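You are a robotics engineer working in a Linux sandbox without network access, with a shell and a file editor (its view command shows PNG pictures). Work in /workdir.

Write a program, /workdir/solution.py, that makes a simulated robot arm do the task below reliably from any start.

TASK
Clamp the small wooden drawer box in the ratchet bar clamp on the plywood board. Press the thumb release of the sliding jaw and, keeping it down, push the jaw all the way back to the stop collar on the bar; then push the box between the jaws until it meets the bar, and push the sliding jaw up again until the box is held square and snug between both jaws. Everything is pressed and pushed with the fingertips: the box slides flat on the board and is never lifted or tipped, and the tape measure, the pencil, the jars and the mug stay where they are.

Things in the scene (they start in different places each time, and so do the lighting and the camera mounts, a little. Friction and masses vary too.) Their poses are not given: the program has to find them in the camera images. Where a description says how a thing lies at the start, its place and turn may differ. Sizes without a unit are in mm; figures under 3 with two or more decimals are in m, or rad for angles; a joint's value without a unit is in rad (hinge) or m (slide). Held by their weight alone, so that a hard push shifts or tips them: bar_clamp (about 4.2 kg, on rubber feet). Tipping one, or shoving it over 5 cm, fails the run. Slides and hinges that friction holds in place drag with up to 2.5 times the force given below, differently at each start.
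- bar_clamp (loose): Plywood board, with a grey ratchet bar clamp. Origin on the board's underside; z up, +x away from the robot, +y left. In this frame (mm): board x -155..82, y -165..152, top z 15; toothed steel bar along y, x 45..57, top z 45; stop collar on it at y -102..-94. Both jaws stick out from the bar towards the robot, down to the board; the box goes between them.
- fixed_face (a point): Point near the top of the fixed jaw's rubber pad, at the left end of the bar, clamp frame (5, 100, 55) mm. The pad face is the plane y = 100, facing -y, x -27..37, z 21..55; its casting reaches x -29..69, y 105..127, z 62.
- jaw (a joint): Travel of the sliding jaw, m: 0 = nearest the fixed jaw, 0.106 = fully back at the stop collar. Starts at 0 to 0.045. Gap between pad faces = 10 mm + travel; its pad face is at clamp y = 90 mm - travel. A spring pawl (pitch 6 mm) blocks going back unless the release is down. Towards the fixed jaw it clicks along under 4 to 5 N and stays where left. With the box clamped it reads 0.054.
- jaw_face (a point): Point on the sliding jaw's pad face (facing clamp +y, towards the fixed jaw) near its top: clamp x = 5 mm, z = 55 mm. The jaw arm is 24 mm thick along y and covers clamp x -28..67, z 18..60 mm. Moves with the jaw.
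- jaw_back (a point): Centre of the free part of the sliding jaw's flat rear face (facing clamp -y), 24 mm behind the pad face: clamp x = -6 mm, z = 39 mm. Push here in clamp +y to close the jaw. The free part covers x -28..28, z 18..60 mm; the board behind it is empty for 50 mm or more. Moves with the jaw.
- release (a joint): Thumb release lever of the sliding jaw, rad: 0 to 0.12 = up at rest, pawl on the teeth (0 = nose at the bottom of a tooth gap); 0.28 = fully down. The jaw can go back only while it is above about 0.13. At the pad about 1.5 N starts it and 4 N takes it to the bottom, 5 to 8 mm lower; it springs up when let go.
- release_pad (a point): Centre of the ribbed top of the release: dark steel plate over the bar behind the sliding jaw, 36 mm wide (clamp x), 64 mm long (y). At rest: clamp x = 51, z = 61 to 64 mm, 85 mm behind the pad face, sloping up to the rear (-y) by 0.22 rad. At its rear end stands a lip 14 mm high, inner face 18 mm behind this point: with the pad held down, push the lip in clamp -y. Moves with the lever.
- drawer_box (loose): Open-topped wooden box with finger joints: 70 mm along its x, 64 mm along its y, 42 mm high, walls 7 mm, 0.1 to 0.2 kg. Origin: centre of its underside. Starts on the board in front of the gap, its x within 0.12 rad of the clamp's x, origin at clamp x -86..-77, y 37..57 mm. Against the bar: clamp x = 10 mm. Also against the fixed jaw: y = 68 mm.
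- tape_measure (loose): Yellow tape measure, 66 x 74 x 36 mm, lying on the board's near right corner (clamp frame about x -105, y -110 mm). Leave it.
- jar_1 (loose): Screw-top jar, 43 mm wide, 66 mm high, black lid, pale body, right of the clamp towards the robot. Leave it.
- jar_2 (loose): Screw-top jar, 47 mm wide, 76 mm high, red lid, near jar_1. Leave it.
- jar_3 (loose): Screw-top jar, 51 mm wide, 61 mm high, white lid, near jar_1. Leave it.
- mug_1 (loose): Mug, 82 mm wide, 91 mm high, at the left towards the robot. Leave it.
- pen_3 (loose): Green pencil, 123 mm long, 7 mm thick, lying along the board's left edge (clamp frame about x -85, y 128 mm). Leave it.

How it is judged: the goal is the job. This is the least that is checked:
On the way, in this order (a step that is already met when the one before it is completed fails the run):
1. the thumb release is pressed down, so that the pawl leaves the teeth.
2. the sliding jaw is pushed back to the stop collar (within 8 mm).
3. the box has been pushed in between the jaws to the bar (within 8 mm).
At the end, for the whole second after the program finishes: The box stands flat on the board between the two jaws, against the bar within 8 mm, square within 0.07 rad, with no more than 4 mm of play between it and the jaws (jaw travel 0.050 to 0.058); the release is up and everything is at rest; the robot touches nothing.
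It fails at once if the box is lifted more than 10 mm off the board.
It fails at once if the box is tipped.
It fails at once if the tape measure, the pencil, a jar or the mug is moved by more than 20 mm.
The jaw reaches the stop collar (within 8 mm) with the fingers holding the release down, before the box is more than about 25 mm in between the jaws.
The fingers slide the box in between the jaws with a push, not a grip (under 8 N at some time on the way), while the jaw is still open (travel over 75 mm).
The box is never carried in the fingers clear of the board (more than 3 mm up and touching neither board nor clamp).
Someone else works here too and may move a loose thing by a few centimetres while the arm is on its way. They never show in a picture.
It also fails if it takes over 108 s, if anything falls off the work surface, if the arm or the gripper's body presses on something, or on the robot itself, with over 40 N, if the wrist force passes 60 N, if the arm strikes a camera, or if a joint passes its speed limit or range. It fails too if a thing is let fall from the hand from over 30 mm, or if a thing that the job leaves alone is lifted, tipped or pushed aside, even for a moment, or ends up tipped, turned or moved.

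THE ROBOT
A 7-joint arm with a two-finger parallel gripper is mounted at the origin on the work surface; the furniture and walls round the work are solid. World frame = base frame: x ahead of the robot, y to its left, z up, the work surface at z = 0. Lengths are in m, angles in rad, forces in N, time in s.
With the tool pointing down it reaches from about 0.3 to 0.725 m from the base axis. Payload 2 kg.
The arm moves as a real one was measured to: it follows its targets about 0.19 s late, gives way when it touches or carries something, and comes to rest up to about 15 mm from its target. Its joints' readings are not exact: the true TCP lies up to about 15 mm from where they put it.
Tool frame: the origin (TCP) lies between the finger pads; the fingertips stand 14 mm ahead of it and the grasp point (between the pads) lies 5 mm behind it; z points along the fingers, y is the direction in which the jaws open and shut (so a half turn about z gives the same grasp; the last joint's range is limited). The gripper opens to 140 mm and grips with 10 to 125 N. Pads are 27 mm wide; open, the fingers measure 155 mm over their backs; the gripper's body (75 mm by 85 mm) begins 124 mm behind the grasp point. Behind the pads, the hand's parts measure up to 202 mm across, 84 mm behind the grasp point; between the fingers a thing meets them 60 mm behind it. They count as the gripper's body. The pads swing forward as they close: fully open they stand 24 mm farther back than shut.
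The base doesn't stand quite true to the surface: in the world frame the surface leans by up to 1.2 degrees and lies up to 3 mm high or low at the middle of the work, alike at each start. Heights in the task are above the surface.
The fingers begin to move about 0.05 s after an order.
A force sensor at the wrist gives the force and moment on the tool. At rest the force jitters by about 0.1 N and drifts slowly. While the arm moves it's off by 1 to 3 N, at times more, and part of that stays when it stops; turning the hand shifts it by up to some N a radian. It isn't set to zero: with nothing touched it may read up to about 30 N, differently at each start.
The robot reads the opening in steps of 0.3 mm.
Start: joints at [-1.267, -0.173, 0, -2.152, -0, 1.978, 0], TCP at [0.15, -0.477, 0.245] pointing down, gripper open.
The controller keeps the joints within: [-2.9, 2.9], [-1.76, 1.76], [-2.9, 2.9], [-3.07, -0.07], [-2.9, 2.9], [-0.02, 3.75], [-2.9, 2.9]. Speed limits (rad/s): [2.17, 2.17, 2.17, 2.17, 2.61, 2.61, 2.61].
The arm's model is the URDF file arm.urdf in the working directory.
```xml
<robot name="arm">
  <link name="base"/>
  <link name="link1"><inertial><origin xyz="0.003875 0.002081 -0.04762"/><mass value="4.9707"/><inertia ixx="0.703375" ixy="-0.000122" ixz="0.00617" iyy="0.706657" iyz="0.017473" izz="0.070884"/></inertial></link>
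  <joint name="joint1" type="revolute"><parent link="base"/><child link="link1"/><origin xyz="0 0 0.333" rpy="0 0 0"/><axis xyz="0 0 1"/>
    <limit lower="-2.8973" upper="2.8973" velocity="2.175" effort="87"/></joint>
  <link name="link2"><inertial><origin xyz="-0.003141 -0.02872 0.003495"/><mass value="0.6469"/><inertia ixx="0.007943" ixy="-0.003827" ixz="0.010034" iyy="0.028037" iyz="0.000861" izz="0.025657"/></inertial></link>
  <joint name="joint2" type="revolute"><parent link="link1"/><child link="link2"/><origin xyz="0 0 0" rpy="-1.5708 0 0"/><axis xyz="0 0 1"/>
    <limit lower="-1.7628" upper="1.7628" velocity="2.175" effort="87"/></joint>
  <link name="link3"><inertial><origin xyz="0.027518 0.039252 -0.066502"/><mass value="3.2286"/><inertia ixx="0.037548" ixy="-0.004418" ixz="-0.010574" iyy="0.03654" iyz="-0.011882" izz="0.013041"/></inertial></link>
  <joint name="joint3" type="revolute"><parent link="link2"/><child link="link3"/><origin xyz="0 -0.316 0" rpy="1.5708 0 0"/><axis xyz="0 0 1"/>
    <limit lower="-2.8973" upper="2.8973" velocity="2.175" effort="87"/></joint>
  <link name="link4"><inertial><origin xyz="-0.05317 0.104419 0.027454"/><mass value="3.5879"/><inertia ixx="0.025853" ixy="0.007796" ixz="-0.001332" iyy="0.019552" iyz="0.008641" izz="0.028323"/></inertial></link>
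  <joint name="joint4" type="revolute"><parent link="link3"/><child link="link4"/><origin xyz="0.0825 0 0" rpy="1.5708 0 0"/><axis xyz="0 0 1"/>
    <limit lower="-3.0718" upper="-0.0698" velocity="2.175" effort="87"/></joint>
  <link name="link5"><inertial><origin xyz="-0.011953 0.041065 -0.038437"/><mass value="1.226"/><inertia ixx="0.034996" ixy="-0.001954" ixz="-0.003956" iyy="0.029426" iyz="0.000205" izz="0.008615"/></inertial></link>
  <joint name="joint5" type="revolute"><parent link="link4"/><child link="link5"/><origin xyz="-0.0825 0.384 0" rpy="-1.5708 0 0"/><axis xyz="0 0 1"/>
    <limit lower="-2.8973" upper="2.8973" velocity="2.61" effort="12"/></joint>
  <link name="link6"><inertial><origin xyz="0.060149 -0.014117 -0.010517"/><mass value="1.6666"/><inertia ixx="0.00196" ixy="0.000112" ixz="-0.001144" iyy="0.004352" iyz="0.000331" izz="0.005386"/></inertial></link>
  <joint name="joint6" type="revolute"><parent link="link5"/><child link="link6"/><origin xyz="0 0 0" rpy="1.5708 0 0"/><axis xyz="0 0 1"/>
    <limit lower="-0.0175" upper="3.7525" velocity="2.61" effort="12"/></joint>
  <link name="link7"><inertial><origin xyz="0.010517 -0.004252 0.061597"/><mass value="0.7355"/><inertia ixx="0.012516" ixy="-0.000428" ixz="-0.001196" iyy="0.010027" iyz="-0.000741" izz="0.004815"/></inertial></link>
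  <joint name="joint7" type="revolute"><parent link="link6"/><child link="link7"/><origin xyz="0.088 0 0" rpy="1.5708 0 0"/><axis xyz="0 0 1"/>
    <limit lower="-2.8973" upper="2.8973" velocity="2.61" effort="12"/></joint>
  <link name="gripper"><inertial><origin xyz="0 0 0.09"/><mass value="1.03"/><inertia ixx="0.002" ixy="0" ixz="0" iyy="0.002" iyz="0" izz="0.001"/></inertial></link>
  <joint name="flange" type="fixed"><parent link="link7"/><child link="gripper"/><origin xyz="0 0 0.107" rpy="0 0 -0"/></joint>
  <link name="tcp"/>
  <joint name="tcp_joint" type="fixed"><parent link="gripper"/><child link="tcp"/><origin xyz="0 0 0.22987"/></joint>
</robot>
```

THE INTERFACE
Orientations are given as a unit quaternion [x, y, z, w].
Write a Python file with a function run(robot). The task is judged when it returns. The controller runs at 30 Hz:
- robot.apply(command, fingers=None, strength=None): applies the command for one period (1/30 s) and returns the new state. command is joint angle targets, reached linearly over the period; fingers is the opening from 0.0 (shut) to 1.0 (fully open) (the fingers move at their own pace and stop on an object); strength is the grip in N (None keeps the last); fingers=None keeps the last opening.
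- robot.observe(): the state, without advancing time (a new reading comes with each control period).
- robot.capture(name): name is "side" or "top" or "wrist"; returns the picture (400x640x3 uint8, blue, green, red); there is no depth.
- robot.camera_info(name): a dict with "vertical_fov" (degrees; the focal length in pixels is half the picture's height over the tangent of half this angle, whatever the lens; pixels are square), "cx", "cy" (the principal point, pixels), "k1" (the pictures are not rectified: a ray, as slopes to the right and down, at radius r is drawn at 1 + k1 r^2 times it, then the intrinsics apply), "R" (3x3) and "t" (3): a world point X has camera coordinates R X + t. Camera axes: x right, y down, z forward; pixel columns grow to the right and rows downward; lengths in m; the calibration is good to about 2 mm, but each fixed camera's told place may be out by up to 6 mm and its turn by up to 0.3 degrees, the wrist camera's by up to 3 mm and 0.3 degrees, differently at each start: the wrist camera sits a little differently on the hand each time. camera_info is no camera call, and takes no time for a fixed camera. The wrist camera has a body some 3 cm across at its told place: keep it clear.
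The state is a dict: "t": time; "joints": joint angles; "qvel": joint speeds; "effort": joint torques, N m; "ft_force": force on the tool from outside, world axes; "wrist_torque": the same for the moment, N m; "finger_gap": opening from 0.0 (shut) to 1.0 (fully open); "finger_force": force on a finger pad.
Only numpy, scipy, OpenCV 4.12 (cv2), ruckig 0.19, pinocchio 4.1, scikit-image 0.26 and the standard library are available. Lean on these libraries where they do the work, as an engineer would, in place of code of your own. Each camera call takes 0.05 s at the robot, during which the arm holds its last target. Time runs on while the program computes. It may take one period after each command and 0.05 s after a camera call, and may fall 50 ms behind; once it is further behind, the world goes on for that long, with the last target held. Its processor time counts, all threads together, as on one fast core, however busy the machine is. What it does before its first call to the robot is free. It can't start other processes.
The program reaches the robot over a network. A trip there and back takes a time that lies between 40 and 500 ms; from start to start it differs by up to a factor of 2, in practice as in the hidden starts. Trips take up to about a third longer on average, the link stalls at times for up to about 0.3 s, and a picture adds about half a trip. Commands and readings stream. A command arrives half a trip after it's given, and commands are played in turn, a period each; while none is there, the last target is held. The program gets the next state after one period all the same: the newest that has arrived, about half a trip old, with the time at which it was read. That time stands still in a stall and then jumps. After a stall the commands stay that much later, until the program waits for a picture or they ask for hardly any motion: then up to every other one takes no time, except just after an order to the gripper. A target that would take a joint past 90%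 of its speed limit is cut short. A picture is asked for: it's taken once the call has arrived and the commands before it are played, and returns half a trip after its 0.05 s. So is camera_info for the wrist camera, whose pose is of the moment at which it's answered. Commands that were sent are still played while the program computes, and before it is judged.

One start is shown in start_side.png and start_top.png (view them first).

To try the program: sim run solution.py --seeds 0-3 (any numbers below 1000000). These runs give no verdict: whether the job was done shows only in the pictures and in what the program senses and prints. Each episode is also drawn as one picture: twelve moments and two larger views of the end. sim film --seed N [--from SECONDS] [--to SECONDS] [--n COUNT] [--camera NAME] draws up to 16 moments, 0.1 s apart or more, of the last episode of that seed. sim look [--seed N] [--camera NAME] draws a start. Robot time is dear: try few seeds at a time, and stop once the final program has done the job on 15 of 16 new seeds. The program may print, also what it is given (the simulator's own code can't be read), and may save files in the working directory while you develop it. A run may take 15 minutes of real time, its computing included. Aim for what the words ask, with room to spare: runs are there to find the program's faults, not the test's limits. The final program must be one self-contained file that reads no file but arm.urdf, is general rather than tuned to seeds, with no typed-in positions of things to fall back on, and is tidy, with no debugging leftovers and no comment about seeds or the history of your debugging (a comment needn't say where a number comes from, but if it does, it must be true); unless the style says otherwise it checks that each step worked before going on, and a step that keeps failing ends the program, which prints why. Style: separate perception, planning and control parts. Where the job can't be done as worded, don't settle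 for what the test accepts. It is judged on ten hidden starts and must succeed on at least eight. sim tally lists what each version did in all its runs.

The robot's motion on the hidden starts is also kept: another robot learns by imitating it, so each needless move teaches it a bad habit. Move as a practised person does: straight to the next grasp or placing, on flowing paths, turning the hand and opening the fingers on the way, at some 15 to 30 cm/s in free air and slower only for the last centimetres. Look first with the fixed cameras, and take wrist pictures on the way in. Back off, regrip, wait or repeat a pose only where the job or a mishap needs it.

```bash
cd /workdir; ls -la; sim --help; nproc; python3 --version
```

View /workdir/start_side.png

View /workdir/start_top.png

```text
total 748
drwxr-xr-x  3 agent agent   4096 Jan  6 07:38 .
drwxr-xr-x 23 root  root    4096 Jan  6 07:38 ..
-rw-r--r--  1 agent agent   3564 Jan  1  1970 arm.urdf
drwxr-xr-x  2 agent agent   4096 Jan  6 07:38 pics
-rw-r--r--  1 agent agent 400736 Jan  1  1970 start_side.png
-rw-r--r--  1 agent agent 346911 Jan  1  1970 start_top.png
usage: sim [-h] {run,look,film,tally} ...

positional arguments:
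  {run,look,film,tally}

options:
  -h, --help            show this help message and exit
4
Python 3.13.15
```

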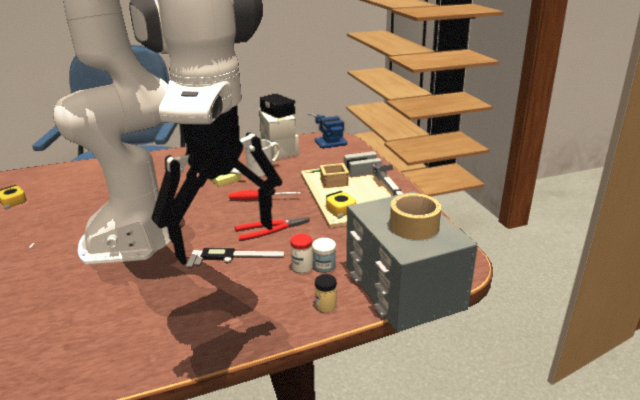

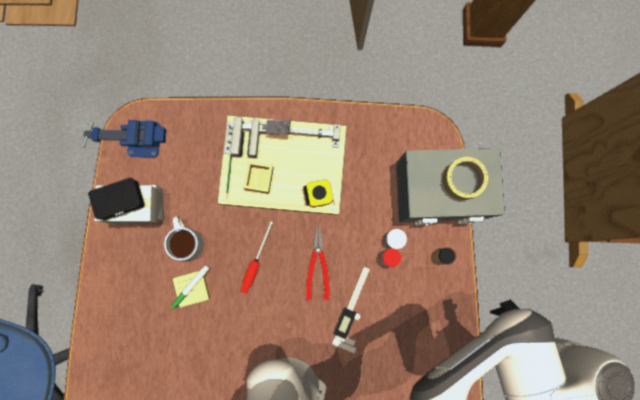

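```bash
cd /workdir; for c in run look film tally; do sim $c --help; done; ls pics; sim tally; python3 -c "import cv2,pinocchio,ruckig,scipy;print('ok')"; python3 -c "import matplotlib"
```

```bash
cd /workdir; python3 -c "
import cv2
im=cv2.imread('start_top.png');cv2.imwrite('/tmp/a.png',cv2.resize(im[100:230,200:370],None,fx=7,fy=7,interpolation=cv2.INTER_CUBIC))
im=cv2.imread('start_side.png');cv2.imwrite('/tmp/b.png',cv2.resize(im[130:250,280:440],None,fx=7,fy=7,interpolation=cv2.INTER_CUBIC))"
```

View /tmp/a.png

View /tmp/b.png

```text
usage: sim run [-h] [--seeds SEEDS] [--film] program

positional arguments:
  program

options:
  -h, --help     show this help message and exit
  --seeds SEEDS
  --film
usage: sim look [-h] [--seed SEED] [--camera CAMERA]

options:
  -h, --help       show this help message and exit
  --seed SEED
  --camera CAMERA
usage: sim film [-h] [--seed SEED] [--from START] [--to STOP] [--n N]
                [--camera CAMERA]

options:
  -h, --help       show this help message and exit
  --seed SEED
  --from START
  --to STOP
  --n N
  --camera CAMERA
usage: sim tally [-h] [program]

positional arguments:
  program

options:
  -h, --help  show this help message and exit
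no runs yet
ok
Traceback (most recent call last):
  File "<string>", line 1, in <module>
    import matplotlib
ModuleNotFoundError: No module named 'matplotlib'
```

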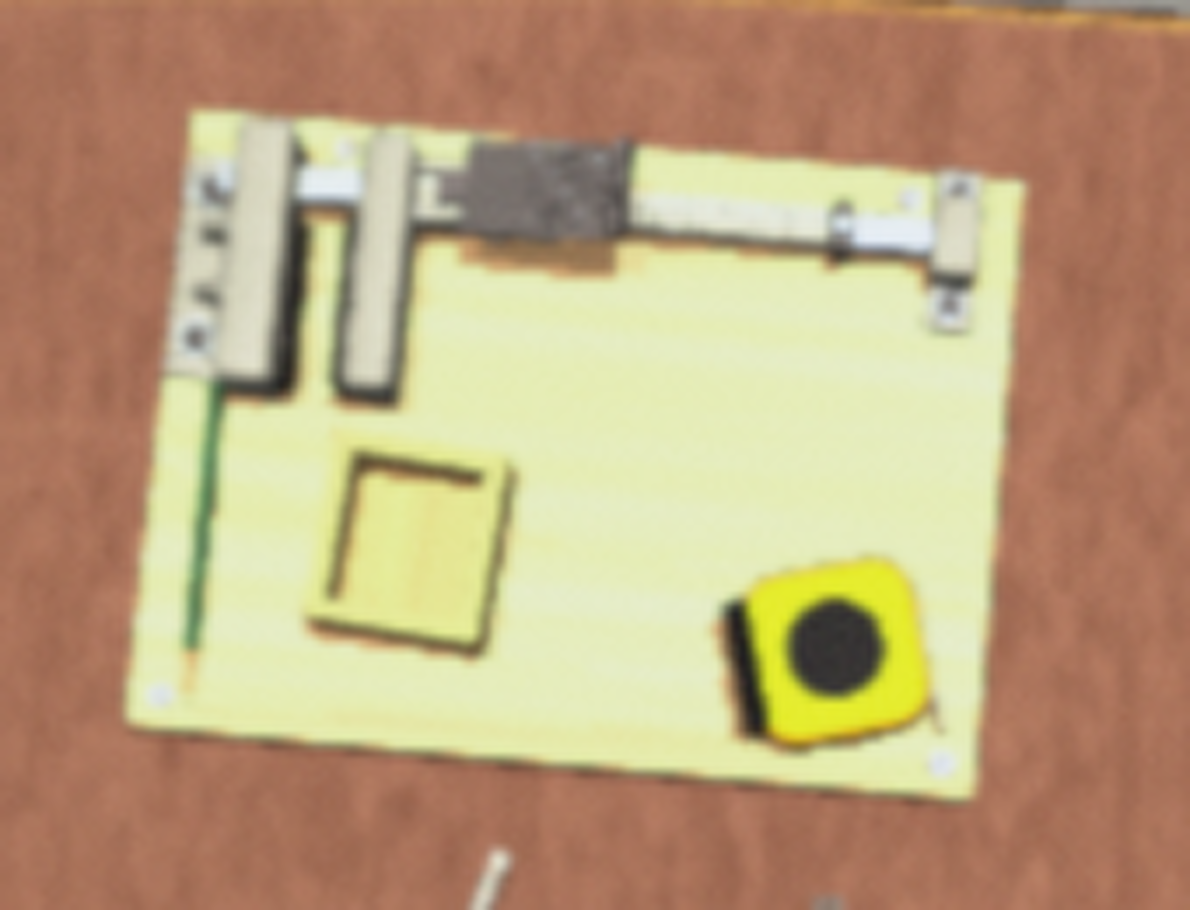

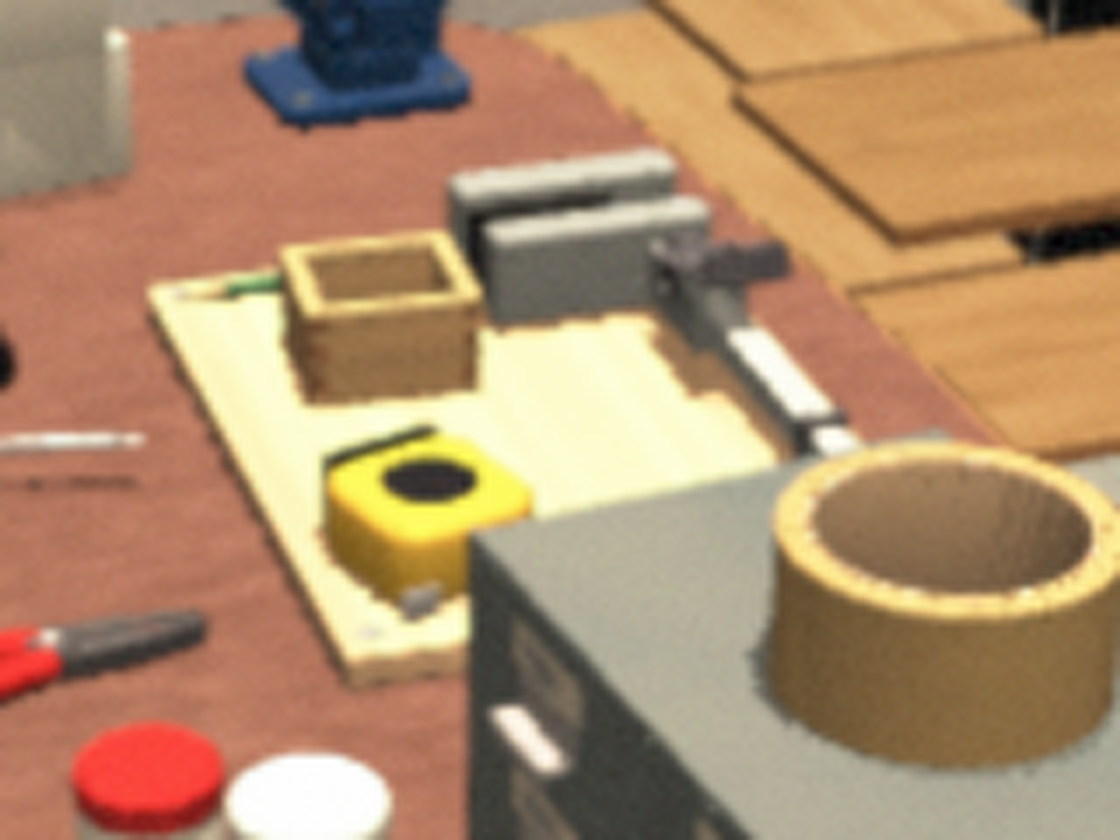

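```bash
cd /workdir; for s in 0 1 2 3 4 5; do sim look --seed $s --camera top; done; sim look --seed 0 --camera wrist; sim look --seed 0; ls pics
```

```text
picture: /workdir/pics/look_1.png
picture: /workdir/pics/look_2.png
picture: /workdir/pics/look_3.png
picture: /workdir/pics/look_4.png
picture: /workdir/pics/look_5.png
picture: /workdir/pics/look_6.png
picture: /workdir/pics/look_7.png
picture: /workdir/pics/look_8.png
look_1.png
look_2.png
look_3.png
look_4.png
look_5.png
look_6.png
look_7.png
look_8.png
```

```bash
cd /workdir; python3 -c "
import cv2,numpy as np
I=[cv2.imread(f'pics/look_{i}.png') for i in range(1,9)]
print([i.shape for i in I])
I=[cv2.resize(i,(640,400)) for i in I]
cv2.imwrite('/tmp/a.png',np.vstack([np.hstack(I[i:i+2]) for i in range(0,8,2)]))"
```

View /tmp/a.png

```text
[(400, 640, 3), (400, 640, 3), (400, 640, 3), (400, 640, 3), (400, 640, 3), (400, 640, 3), (400, 640, 3), (400, 640, 3)]
```

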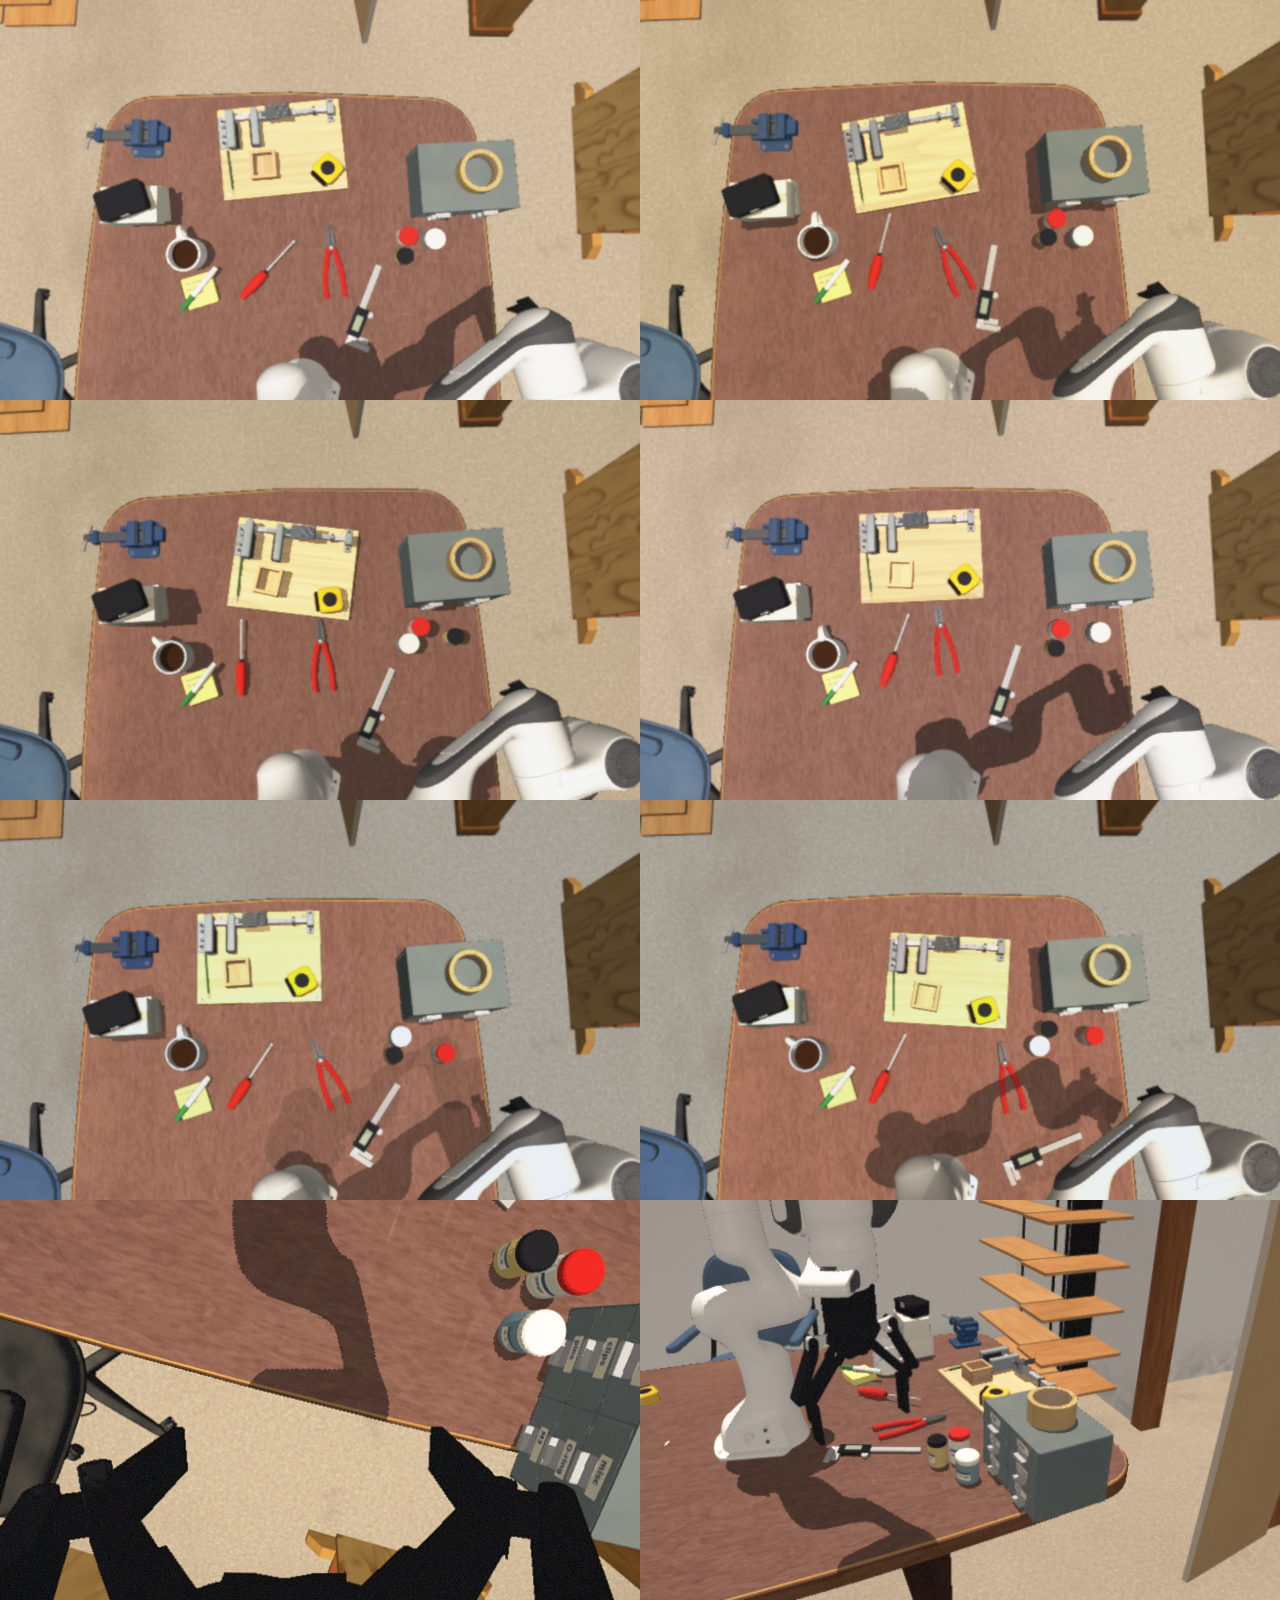

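```bash
mkdir -p /workdir/dev/data; cd /workdir; cat > dev/probe1.py <<'EOF'
import numpy as np, pinocchio as pin, cv2, pickle, time
from scipy.spatial.transform import Rotation as Rot
model=pin.buildModelFromUrdf('arm.urdf'); data=model.createData(); fid=model.getFrameId('tcp')
def fk(q):
    pin.framesForwardKinematics(model,data,np.array(q)); M=data.oMf[fid]; return M.translation.copy(),M.rotation.copy()
def ik(p,R,q):
    q=q.copy()
    for i in range(6):
        pp,RR=fk(q); e=np.r_[p-pp,pin.log3(R@RR.T)]
        J=pin.computeFrameJacobian(model,data,q,fid,pin.LOCAL_WORLD_ALIGNED)
        Ji=np.linalg.pinv(J); z=np.zeros(7); z[2]=-0.1*q[2]
        q+=Ji@e+(np.eye(7)-Ji@J)@z
    return q
def down(yaw,tilt=0): return Rot.from_euler('z',yaw).as_matrix()@Rot.from_euler('y',-tilt).as_matrix()@np.diag([1.,-1,-1])
def run(robot):
    np.set_printoptions(precision=4,suppress=True,linewidth=150)
    log=[];shots=[]
    s=robot.observe(); print(s)
    def shot(n):
        t0=robot.observe()['t']; im=robot.capture(n); s1=robot.observe(); ci=robot.camera_info(n); s=robot.observe()
        print(n,t0,s1['t'],s['t'])
        shots.append(dict(name=n,im=im,ci=ci,s=s))
        if n=='wrist':
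            p,R=fk(s['joints']); Rc=np.array(ci['R']); C=-Rc.T@np.array(ci['t']); print('cam in tool',R.T@(C-p),(R.T@Rc.T).ravel(), 'tcp',p)
    for n in ['top','side','wrist']: shot(n); print(shots[-1]['ci'])
    q=np.array(s['joints']); p,R=fk(q)
    def move(p1,R1,T,f,hold=1.0):
        nonlocal q,p,R
        w=pin.log3(R1@R.T); n=int(T*30)
        for i in range(1,n+int(hold*30)+1):
            u=min(1,i/n); u=u**3*(10-15*u+6*u*u)
            q=ik(p+u*(p1-p),pin.exp3(u*w)@R,q); s=robot.apply(q,fingers=f); log.append((q.copy(),s))
        p,R=np.array(p1),R1
        print('err',(fk(s['joints'])[0]-p)*1000,np.array(s['joints'])-q,s['ft_force'],s['finger_gap'],s['finger_force'])
    move(np.array([.38,-.15,.28]),down(-.5),2.2,0.,0)
    move(np.array([.56,.08,.25]),down(0),1.6,0.); shot('wrist'); shot('top')
    move(np.array([.6,.08,.17]),down(0),1.,0.); shot('wrist')
    move(np.array([.62,.08,.12]),down(0,.15),1.,0.); shot('wrist'); shot('side');shot('top')
    move(np.array([.47,.12,.13]),down(0,.2),1.2,0.25); shot('wrist'); shot('side')
    move(np.array([.56,.0,.13]),down(0,.0),1.2,0.25); shot('wrist')
    pickle.dump((log,shots),open(f'dev/data/probe1_{int(time.time()*1000)%10**8}.pkl','wb'))
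EOF
sim run dev/probe1.py --seeds 0; ls dev/data
```

```text
seed 0: ran (24.42 s)
  peaks (forces smoothed over 0.04 s; joint_speed as a share of its limit): {'wrist_N': 1.37, 'joint_speed': 0.36}
  printed:
    {'t': 0.0, 'joints': array([-1.267 , -0.1738,  0.    , -2.1512, -0.    ,  1.9785,  0.    ]), 'qvel': array([-0.0016, -0.0002, -0.0012,  0.0001,  0.001 ,  0.0021,  0.0001]), 'effort': array([  0.0015, -25.0103,  -0.1548,  23.7688,   0.6492,   2.5099,   0.0249]), 'ft_force': array([  4.8976,   9.2111, -15.4156]), 'wrist_torque': array([ 0.2937, -0.018 ,  0.0811]), 'finger_force': 0.0, 'finger_gap': 0.9994285714285712}
    top 0.0 0.4083 0.4083
    {'vertical_fov': 41.043166209742466, 'cx': 318.7449542922147, 'cy': 199.49857811762732, 'k1': -0.059267436911649485, 'R': array([[ 0.0027, -1.    , -0.0048],
           [-0.995 , -0.0022, -0.1001],
           [ 0.1001,  0.005 , -0.995 ]]), 't': array([-0.0396,  0.4742,  1.3339])}
    side 0.4083 1.0333 1.0333
    {'vertical_fov': 42.16924346490878, 'cx': 321.9932772027852, 'cy': 190.7997561038469, 'k1': -0.06979651654082808, 'R': array([[ 0.943 , -0.3317, -0.0274],
           [-0.1703, -0.4102, -0.896 ],
           [ 0.286 ,  0.8495, -0.4433]]), 't': array([-0.4462,  0.1109,  1.2652])}
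    wrist 1.0333 1.625 2.025
    cam in tool [-0.0691 -0.0117 -0.2106] [ 0.0003  0.9777  0.2102 -1.      0.0005 -0.0007 -0.0007 -0.2102  0.9777] tcp [ 0.1497 -0.4774  0.2456]
    {'vertical_fov': 57.42938325832084, 'cx': 326.51019602439226, 'cy': 199.27310976731434, 'k1': -0.04778298718314738, 'R': array([[ 0.9543,  0.2989,  0.0007],
           [ 0.292 , -0.9328,  0.2112],
           [ 0.0638, -0.2013, -0.9774]]), 't': array([-0.0121, -0.5176,  0.3548])}
    err [-32.1891 -60.7396  -7.1691] [-0.2159 -0.0098  0.0545 -0.0269  0.0037  0.0229 -0.0565] [  1.0718   7.6472 -14.4003] 0.0 0.0
    err [-2.5336  0.2183 -3.2325] [-0.0168 -0.0112  0.0147 -0.0233  0.0062  0.0175  0.0127] [ -2.9272   6.0753 -15.4751] 0.0 0.0
    wrist 6.85 7.4917 7.8833
    cam in tool [-0.0691 -0.0117 -0.2106] [ 0.0003  0.9777  0.2102 -1.      0.0005 -0.0007 -0.0007 -0.2102  0.9777] tcp [0.5574 0.0805 0.2468]
    top 7.8833 8.5 8.5
    err [-6.7546  1.2149 -1.6934] [-0.007  -0.0101  0.0077 -0.0166  0.0062 -0.0018  0.0142] [ -2.9018   5.6099 -15.4072] 0.0 0.0
    wrist 10.4917 11.1417 11.5417
    cam in tool [-0.0691 -0.0117 -0.2106] [ 0.0003  0.9777  0.2102 -1.      0.0005 -0.0007 -0.0007 -0.2102  0.9777] tcp [0.5932 0.0812 0.1683]
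    err [-0.875   2.0558 -0.9678] [-0.0104  0.0093  0.0077  0.016   0.0239 -0.0207 -0.0111] [ -2.999    5.6206 -16.0722] 0.0 0.0
    wrist 13.5583 14.1417 14.5333
    cam in tool [-0.0691 -0.0117 -0.2106] [ 0.0003  0.9777  0.2102 -1.      0.0005 -0.0007 -0.0007 -0.2102  0.9777] tcp [0.6191 0.0821 0.119 ]
    side 14.5333 15.1583 15.1583
    top 15.1583 15.8 15.8
    err [ 0.9234  1.2239 -3.1371] [-0.0149  0.0231  0.0121  0.0235  0.0302 -0.02   -0.0333] [ -2.8764   5.9858 -16.7478] 0.2498571428571428 0.0
    wrist 18.0083 18.6333 19.0
    cam in tool [-0.0691 -0.0117 -0.2106] [ 0.0003  0.9777  0.2102 -1.      0.0005 -0.0007 -0.0007 -0.2102  0.9777] tcp [0.4709 0.1212 0.1269]
    side 19.0 19.6167 19.6167
    err [-0.5533 -4.9956 -2.2247] [ 0.0159 -0.01   -0.0139 -0.0235 -0.0287  0.0277  0.0253] [ -2.5534   6.0408 -15.91  ] 0.2498571428571428 0.0
    wrist 21.8167 22.5333 22.9417
    cam in tool [-0.0691 -0.0117 -0.2106] [ 0.0003  0.9777  0.2102 -1.      0.0005 -0.0007 -0.0007 -0.2102  0.9777] tcp [ 0.5594 -0.0052  0.1278]
seed 0 drawn, picture: /workdir/pics/film_1_0.png
1 run
probe1_21199642.pkl
```

```bash
cd /workdir; python3 -c "
import cv2,numpy as np,pickle,glob
log,shots=pickle.load(open(glob.glob('dev/data/probe1*')[0],'rb'))
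I=[s['im'] for s in shots[3:]]; I=I+[I[0]*0]*(len(I)%2)
cv2.imwrite('/tmp/a.png',np.vstack([np.hstack(I[i:i+2]) for i in range(0,len(I),2)]))"
```

View /tmp/a.png

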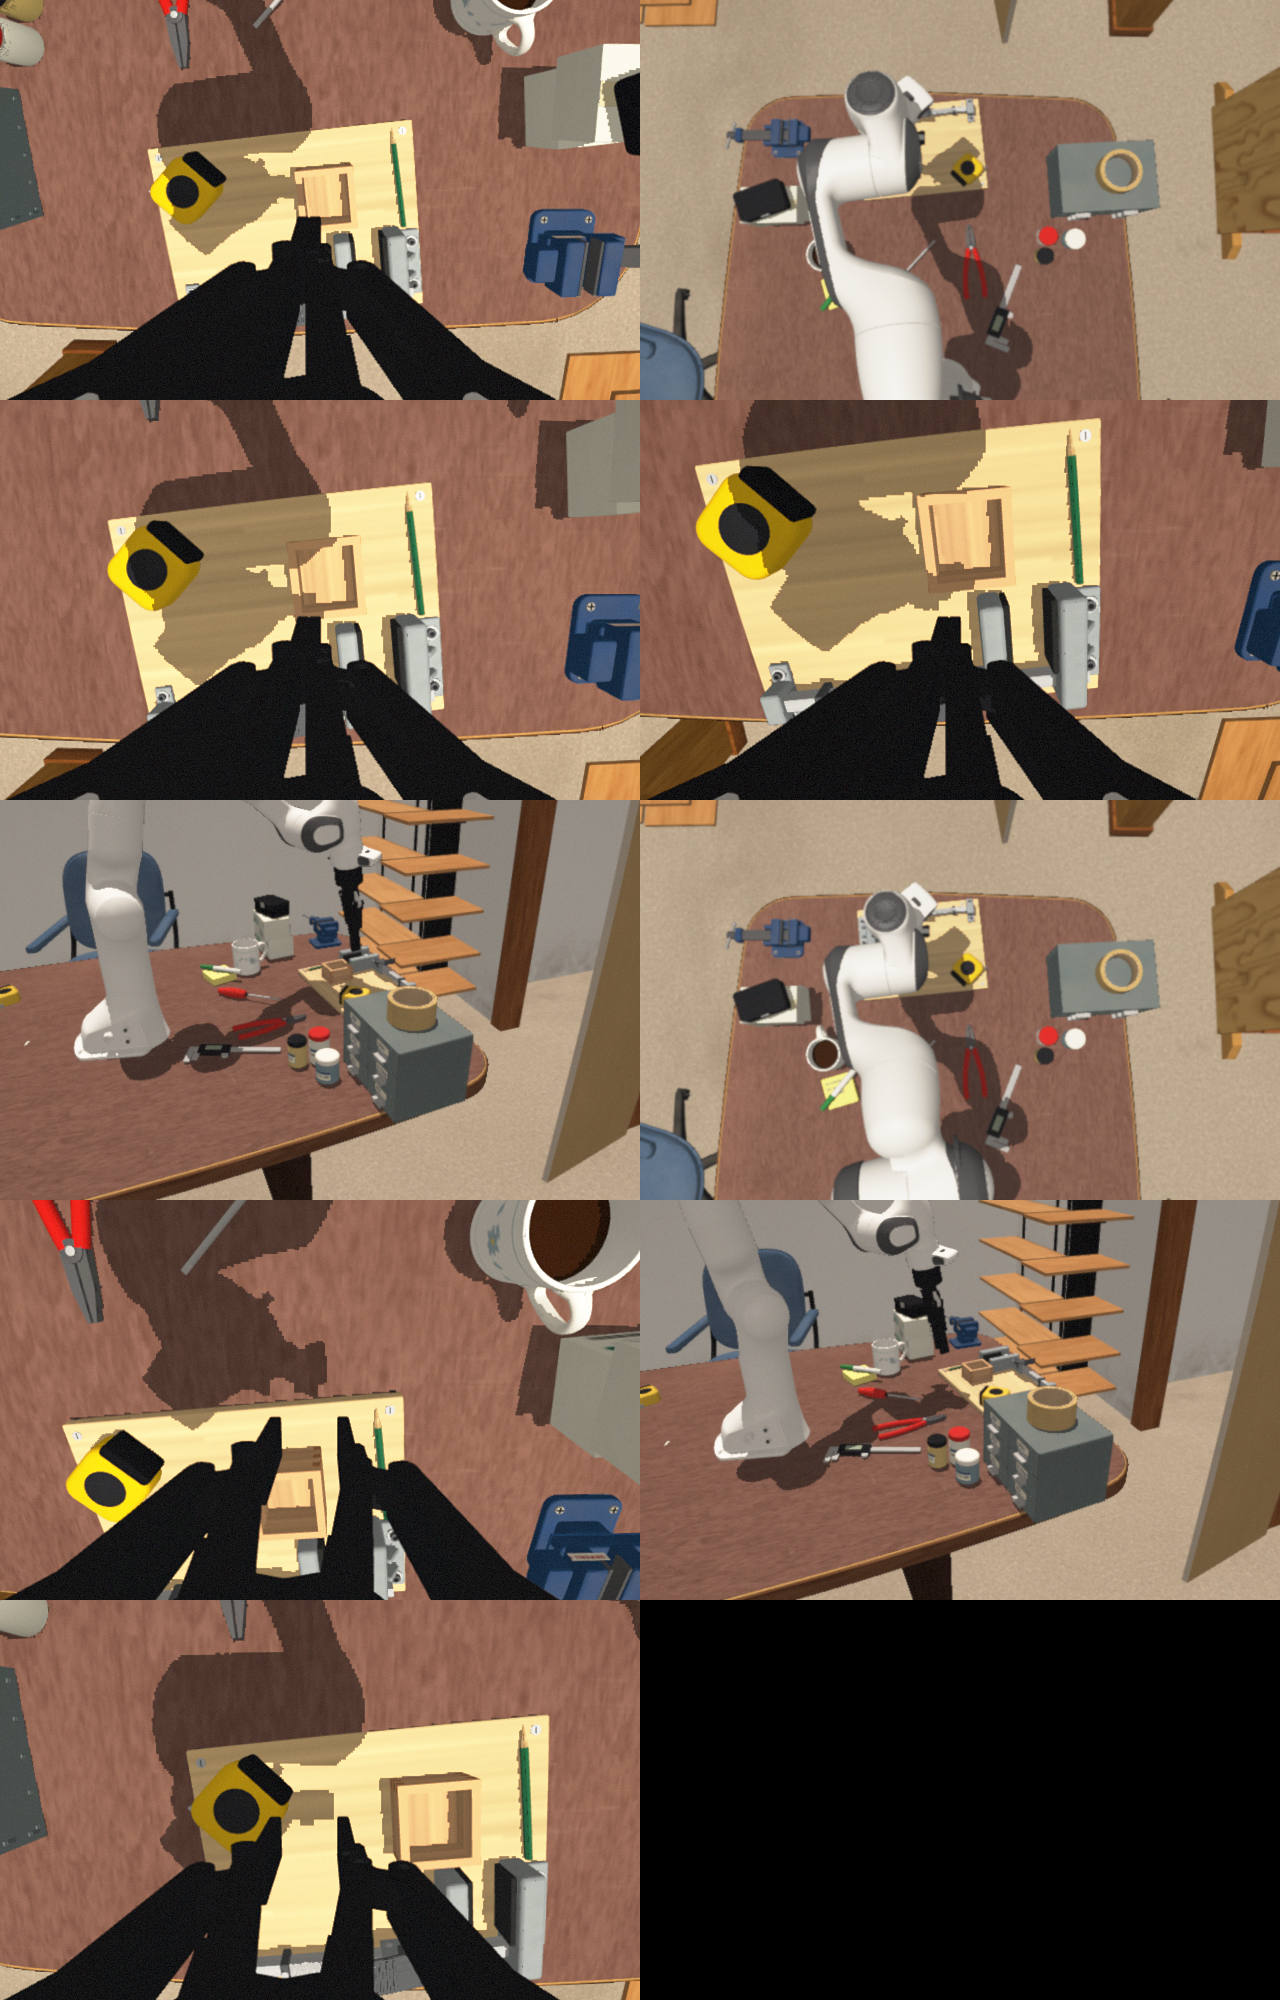

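```bash
cd /workdir; cat > dev/plot.py <<'EOF'
import cv2,numpy as np
COL=[(0,0,220),(0,150,0),(220,0,0),(0,0,0),(0,160,220),(200,0,200),(160,160,0),(120,120,120)]
def plot(panels,fn='/tmp/p.png',W=1400,H=220,marks=()):
    out=[]
    t0=min(np.nanmin(c[0]) for _,cs in panels for c in cs); t1=max(np.nanmax(c[0]) for _,cs in panels for c in cs)
    for name,cs in panels:
        im=np.full((H,W,3),255,np.uint8)
        lo=min(np.nanmin(c[1]) for c in cs); hi=max(np.nanmax(c[1]) for c in cs)+1e-9
        X=lambda t:60+(np.asarray(t)-t0)/(t1-t0)*(W-70); Y=lambda y:H-15-(np.asarray(y)-lo)/(hi-lo)*(H-30)
        st=10**np.floor(np.log10((hi-lo)/2)); st*= 2 if (hi-lo)/st>10 else 1
        for v in np.arange(np.ceil(lo/st)*st,hi,st):
            cv2.line(im,(60,int(Y(v))),(W,int(Y(v))),(225,)*3); cv2.putText(im,f'{v:.4g}',(2,int(Y(v))+4),0,.4,(0,0,0))
        for v in np.arange(np.ceil(t0),t1):
            cv2.line(im,(int(X(v)),0),(int(X(v)),H),(225,)*3); cv2.putText(im,f'{v:.0f}',(int(X(v)),H-2),0,.4,(0,0,0))
        for i,(t,y) in enumerate(cs):
            cv2.polylines(im,[np.c_[X(t),Y(y)].astype(np.int32)],False,COL[i%8],1,cv2.LINE_AA)
        cv2.putText(im,name,(70,14),0,.5,(0,0,0)); out.append(im)
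    cv2.imwrite(fn,np.vstack(out))
EOF
cat > dev/id1.py <<'EOF'
import sys; sys.path.insert(0,'dev')
from probe1 import *; from plot import plot; import glob
np.set_printoptions(precision=3,suppress=True,linewidth=150)
log,shots=pickle.load(open(glob.glob('dev/data/probe1*')[0],'rb'))
t=np.array([s['t'] for _,s in log]); Q=np.array([s['joints'] for _,s in log]); V=np.array([s['qvel'] for _,s in log]); C=np.array([c for c,_ in log]); F=np.array([s['ft_force'] for _,s in log]);E=np.array([s['effort'] for _,s in log])
print(np.diff(t)[:160])
G=np.array([pin.computeGeneralizedGravity(model,data,q).copy() for q in Q])
P=np.array([fk(q)[0] for q in Q]);PC=np.array([fk(q)[0] for q in C])
plot([(f'{k}',[(t,P[:,k]),(t,PC[:,k])]) for k in range(3)]+[('F',[(t,F[:,k]-F[0,k]) for k in range(3)]),('eff-g',[(t,(E-G)[:,k]) for k in range(7)]),('gap',[(t,[s['finger_gap'] for _,s in log])])])
EOF
python3 dev/id1.py
```

View /tmp/p.png

```text
[0.025 0.033 0.033 0.067 0.033 0.05  0.033 0.033 0.033 0.033 0.008 0.008 0.033 0.033 0.067 0.033 0.042 0.033 0.033 0.017 0.033 0.033 0.05  0.033
 0.017 0.008 0.033 0.033 0.075 0.033 0.008 0.025 0.033 0.033 0.05  0.033 0.042 0.033 0.033 0.033 0.033 0.025 0.    0.025 0.033 0.033 0.092 0.008
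 0.017 0.033 0.033 0.067 0.033 0.    0.008 0.033 0.033 0.092 0.05  0.033 0.033 0.    0.017 0.033 0.033 0.075 0.033 0.033 0.033 0.025 0.017 0.033
 0.033 0.05  0.033 0.033 0.033 0.033 0.05  0.033 0.025 0.017 0.033 0.033 0.042 0.033 0.033 0.025 0.033 0.05  0.033 0.033 0.008 0.017 0.033 0.033
 0.083 0.025 0.033 0.033 0.025 0.033 0.033 0.05  0.033 0.033 0.025 0.033 0.033 0.025 0.033 0.033 0.042 0.033 0.033 0.033 0.033 0.025 0.008 0.033
 0.033 0.067 0.033 0.033 0.033 0.033 0.025 0.033 0.033 0.042 0.033 0.042 0.033 0.033 0.025 0.033 0.033 0.017 0.    0.033 0.033 0.075 0.033 1.683
 0.042 0.033 0.033 0.017 0.033 0.033 0.017 0.025 0.033 0.033 0.067 0.033 0.017 0.033 0.033 0.042]
```

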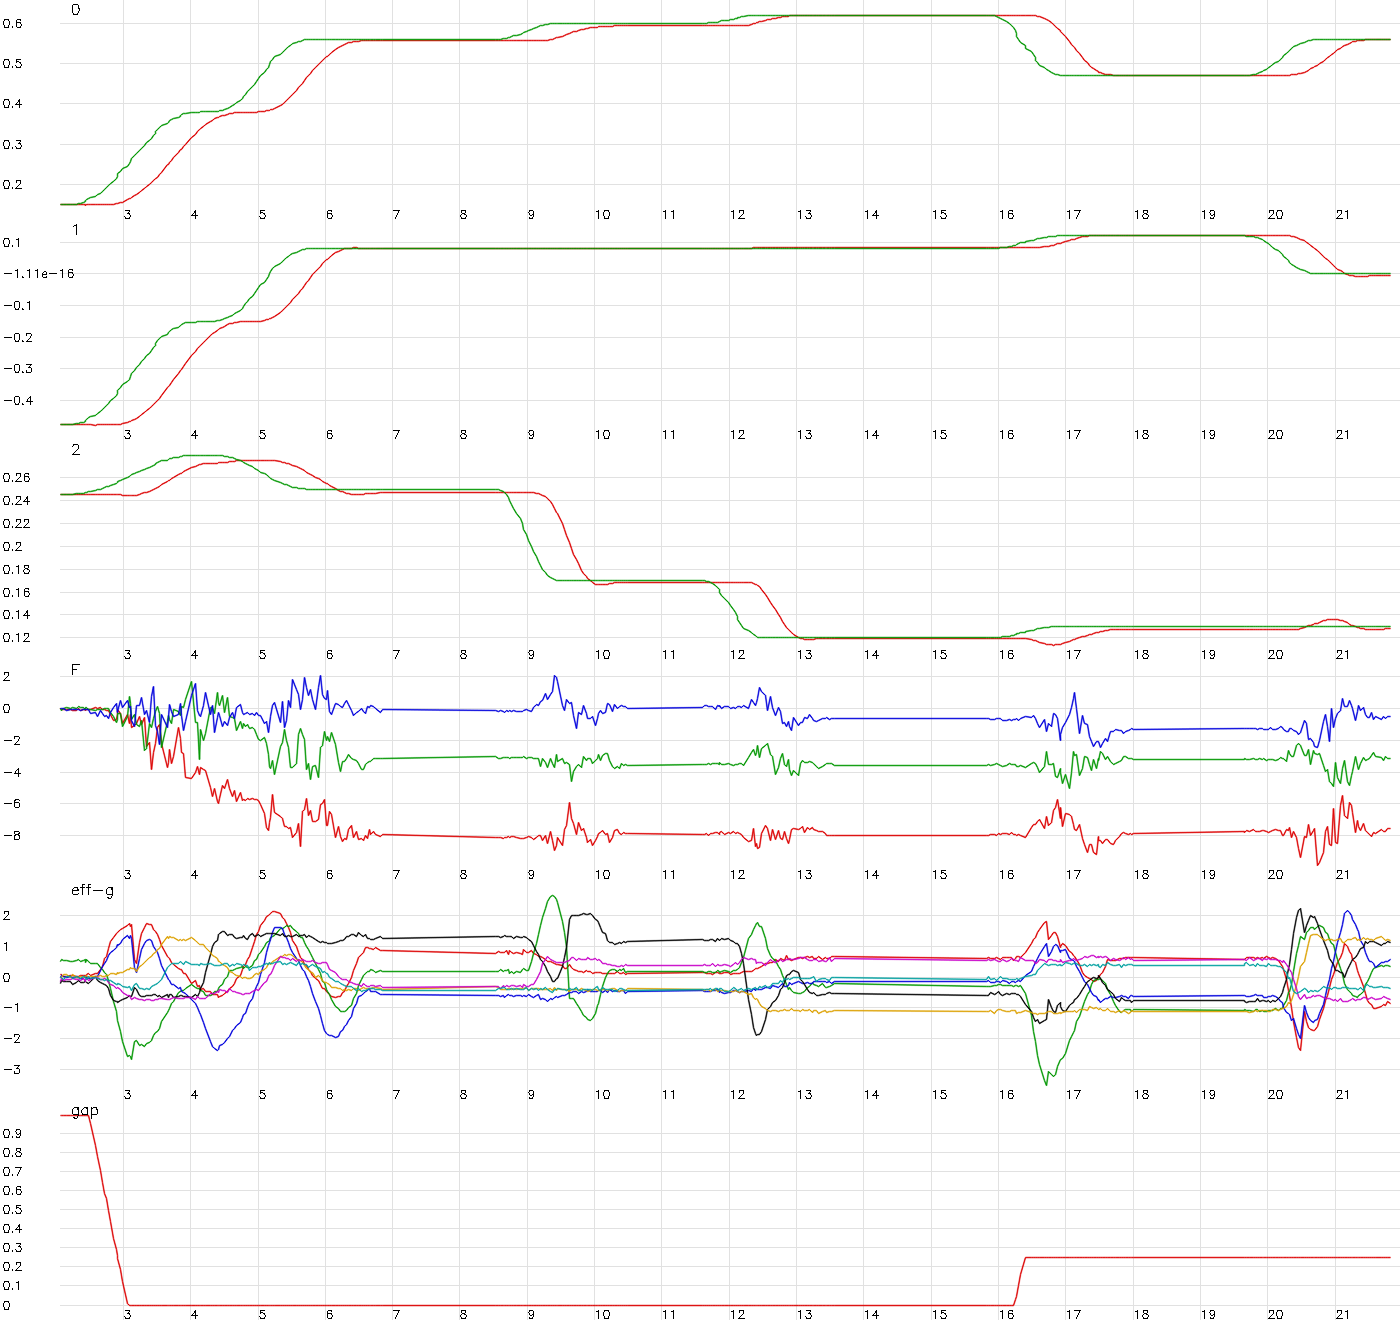

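```bash
cd /workdir; cat > dev/id2.py <<'EOF'
exec(open('dev/id1.py').read().split('print(np.diff')[0])
G=np.array([pin.computeGeneralizedGravity(model,data,q).copy() for q in Q]); T=E-G
ends=[i for i in range(len(t)-1) if t[i+1]-t[i]>.5]+[len(t)-1]
for fr in ['tcp','gripper']:
  A=[];b=[]
  for i in ends:
    e=C[i]-Q[i-3:i+1].mean(0); tau=T[i-3:i+1].mean(0)
    J=pin.computeFrameJacobian(model,data,Q[i],model.getFrameId(fr),pin.LOCAL_WORLD_ALIGNED)
    A.append(np.c_[np.diag(e),J[:3].T@J[:3]@e,J[3:].T@J[3:]@e]); b.append(tau); print(e*1000,tau)
  A=np.vstack(A);b=np.hstack(b); x=np.linalg.lstsq(A,b,rcond=None)[0]; print(fr,x,np.std(A@x-b)); print((A@x-b).reshape(-1,7))
EOF
python3 dev/id2.py
```

```text
[ 16.926  11.199 -14.784  23.486  -6.238 -17.459 -12.687] [ 0.892  0.186 -0.516  1.26  -0.365 -0.296 -0.397]
[  7.029  10.103  -7.682  16.6    -6.24    1.767 -14.165] [ 0.106  0.208 -0.469  1.13  -0.422  0.374 -0.409]
[ 10.432  -9.314  -7.68  -16.    -23.853  20.752  11.055] [ 0.643 -0.276 -0.177 -0.526 -1.126  0.562 -0.057]
[ 14.906 -23.049 -12.128 -23.502 -30.2    20.092  33.283] [ 0.631 -1.068 -0.628 -0.778 -1.131  0.591  0.397]
[-15.96   10.024  13.907  23.663  28.662 -27.839 -25.304] [-0.868  0.37   0.522  1.109  1.207 -0.679 -0.35 ]
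tcp [54.064 34.276 35.175 44.871 38.109 22.371 12.753 71.881  5.752] 0.11098985444346168
[[ 0.101  0.076  0.074 -0.047  0.05  -0.041  0.136]
 [ 0.279 -0.061  0.193 -0.065  0.066 -0.118  0.132]
 [-0.14  -0.176 -0.182 -0.058  0.082  0.005  0.141]
 [ 0.089  0.064  0.137 -0.096 -0.051 -0.024  0.061]
 [ 0.222 -0.04   0.203 -0.042  0.04   0.005  0.001]]
[ 16.926  11.199 -14.784  23.486  -6.238 -17.459 -12.687] [ 0.892  0.186 -0.516  1.26  -0.365 -0.296 -0.397]
[  7.029  10.103  -7.682  16.6    -6.24    1.767 -14.165] [ 0.106  0.208 -0.469  1.13  -0.422  0.374 -0.409]
[ 10.432  -9.314  -7.68  -16.    -23.853  20.752  11.055] [ 0.643 -0.276 -0.177 -0.526 -1.126  0.562 -0.057]
[ 14.906 -23.049 -12.128 -23.502 -30.2    20.092  33.283] [ 0.631 -1.068 -0.628 -0.778 -1.131  0.591  0.397]
[-15.96   10.024  13.907  23.663  28.662 -27.839 -25.304] [-0.868  0.37   0.522  1.109  1.207 -0.679 -0.35 ]
gripper [ 40.698  31.649  50.265  37.087  38.212  23.448  11.961 177.049   8.42 ] 0.09789967933188141
[[ 0.022 -0.026 -0.003 -0.037  0.038 -0.034  0.1  ]
 [ 0.263 -0.088  0.156 -0.115  0.06  -0.148  0.098]
 [ 0.015 -0.194 -0.013 -0.043  0.058  0.008  0.107]
 [ 0.059 -0.036  0.123 -0.065 -0.055 -0.002  0.051]
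 [ 0.205 -0.144  0.183  0.023  0.011  0.016  0.008]]
```

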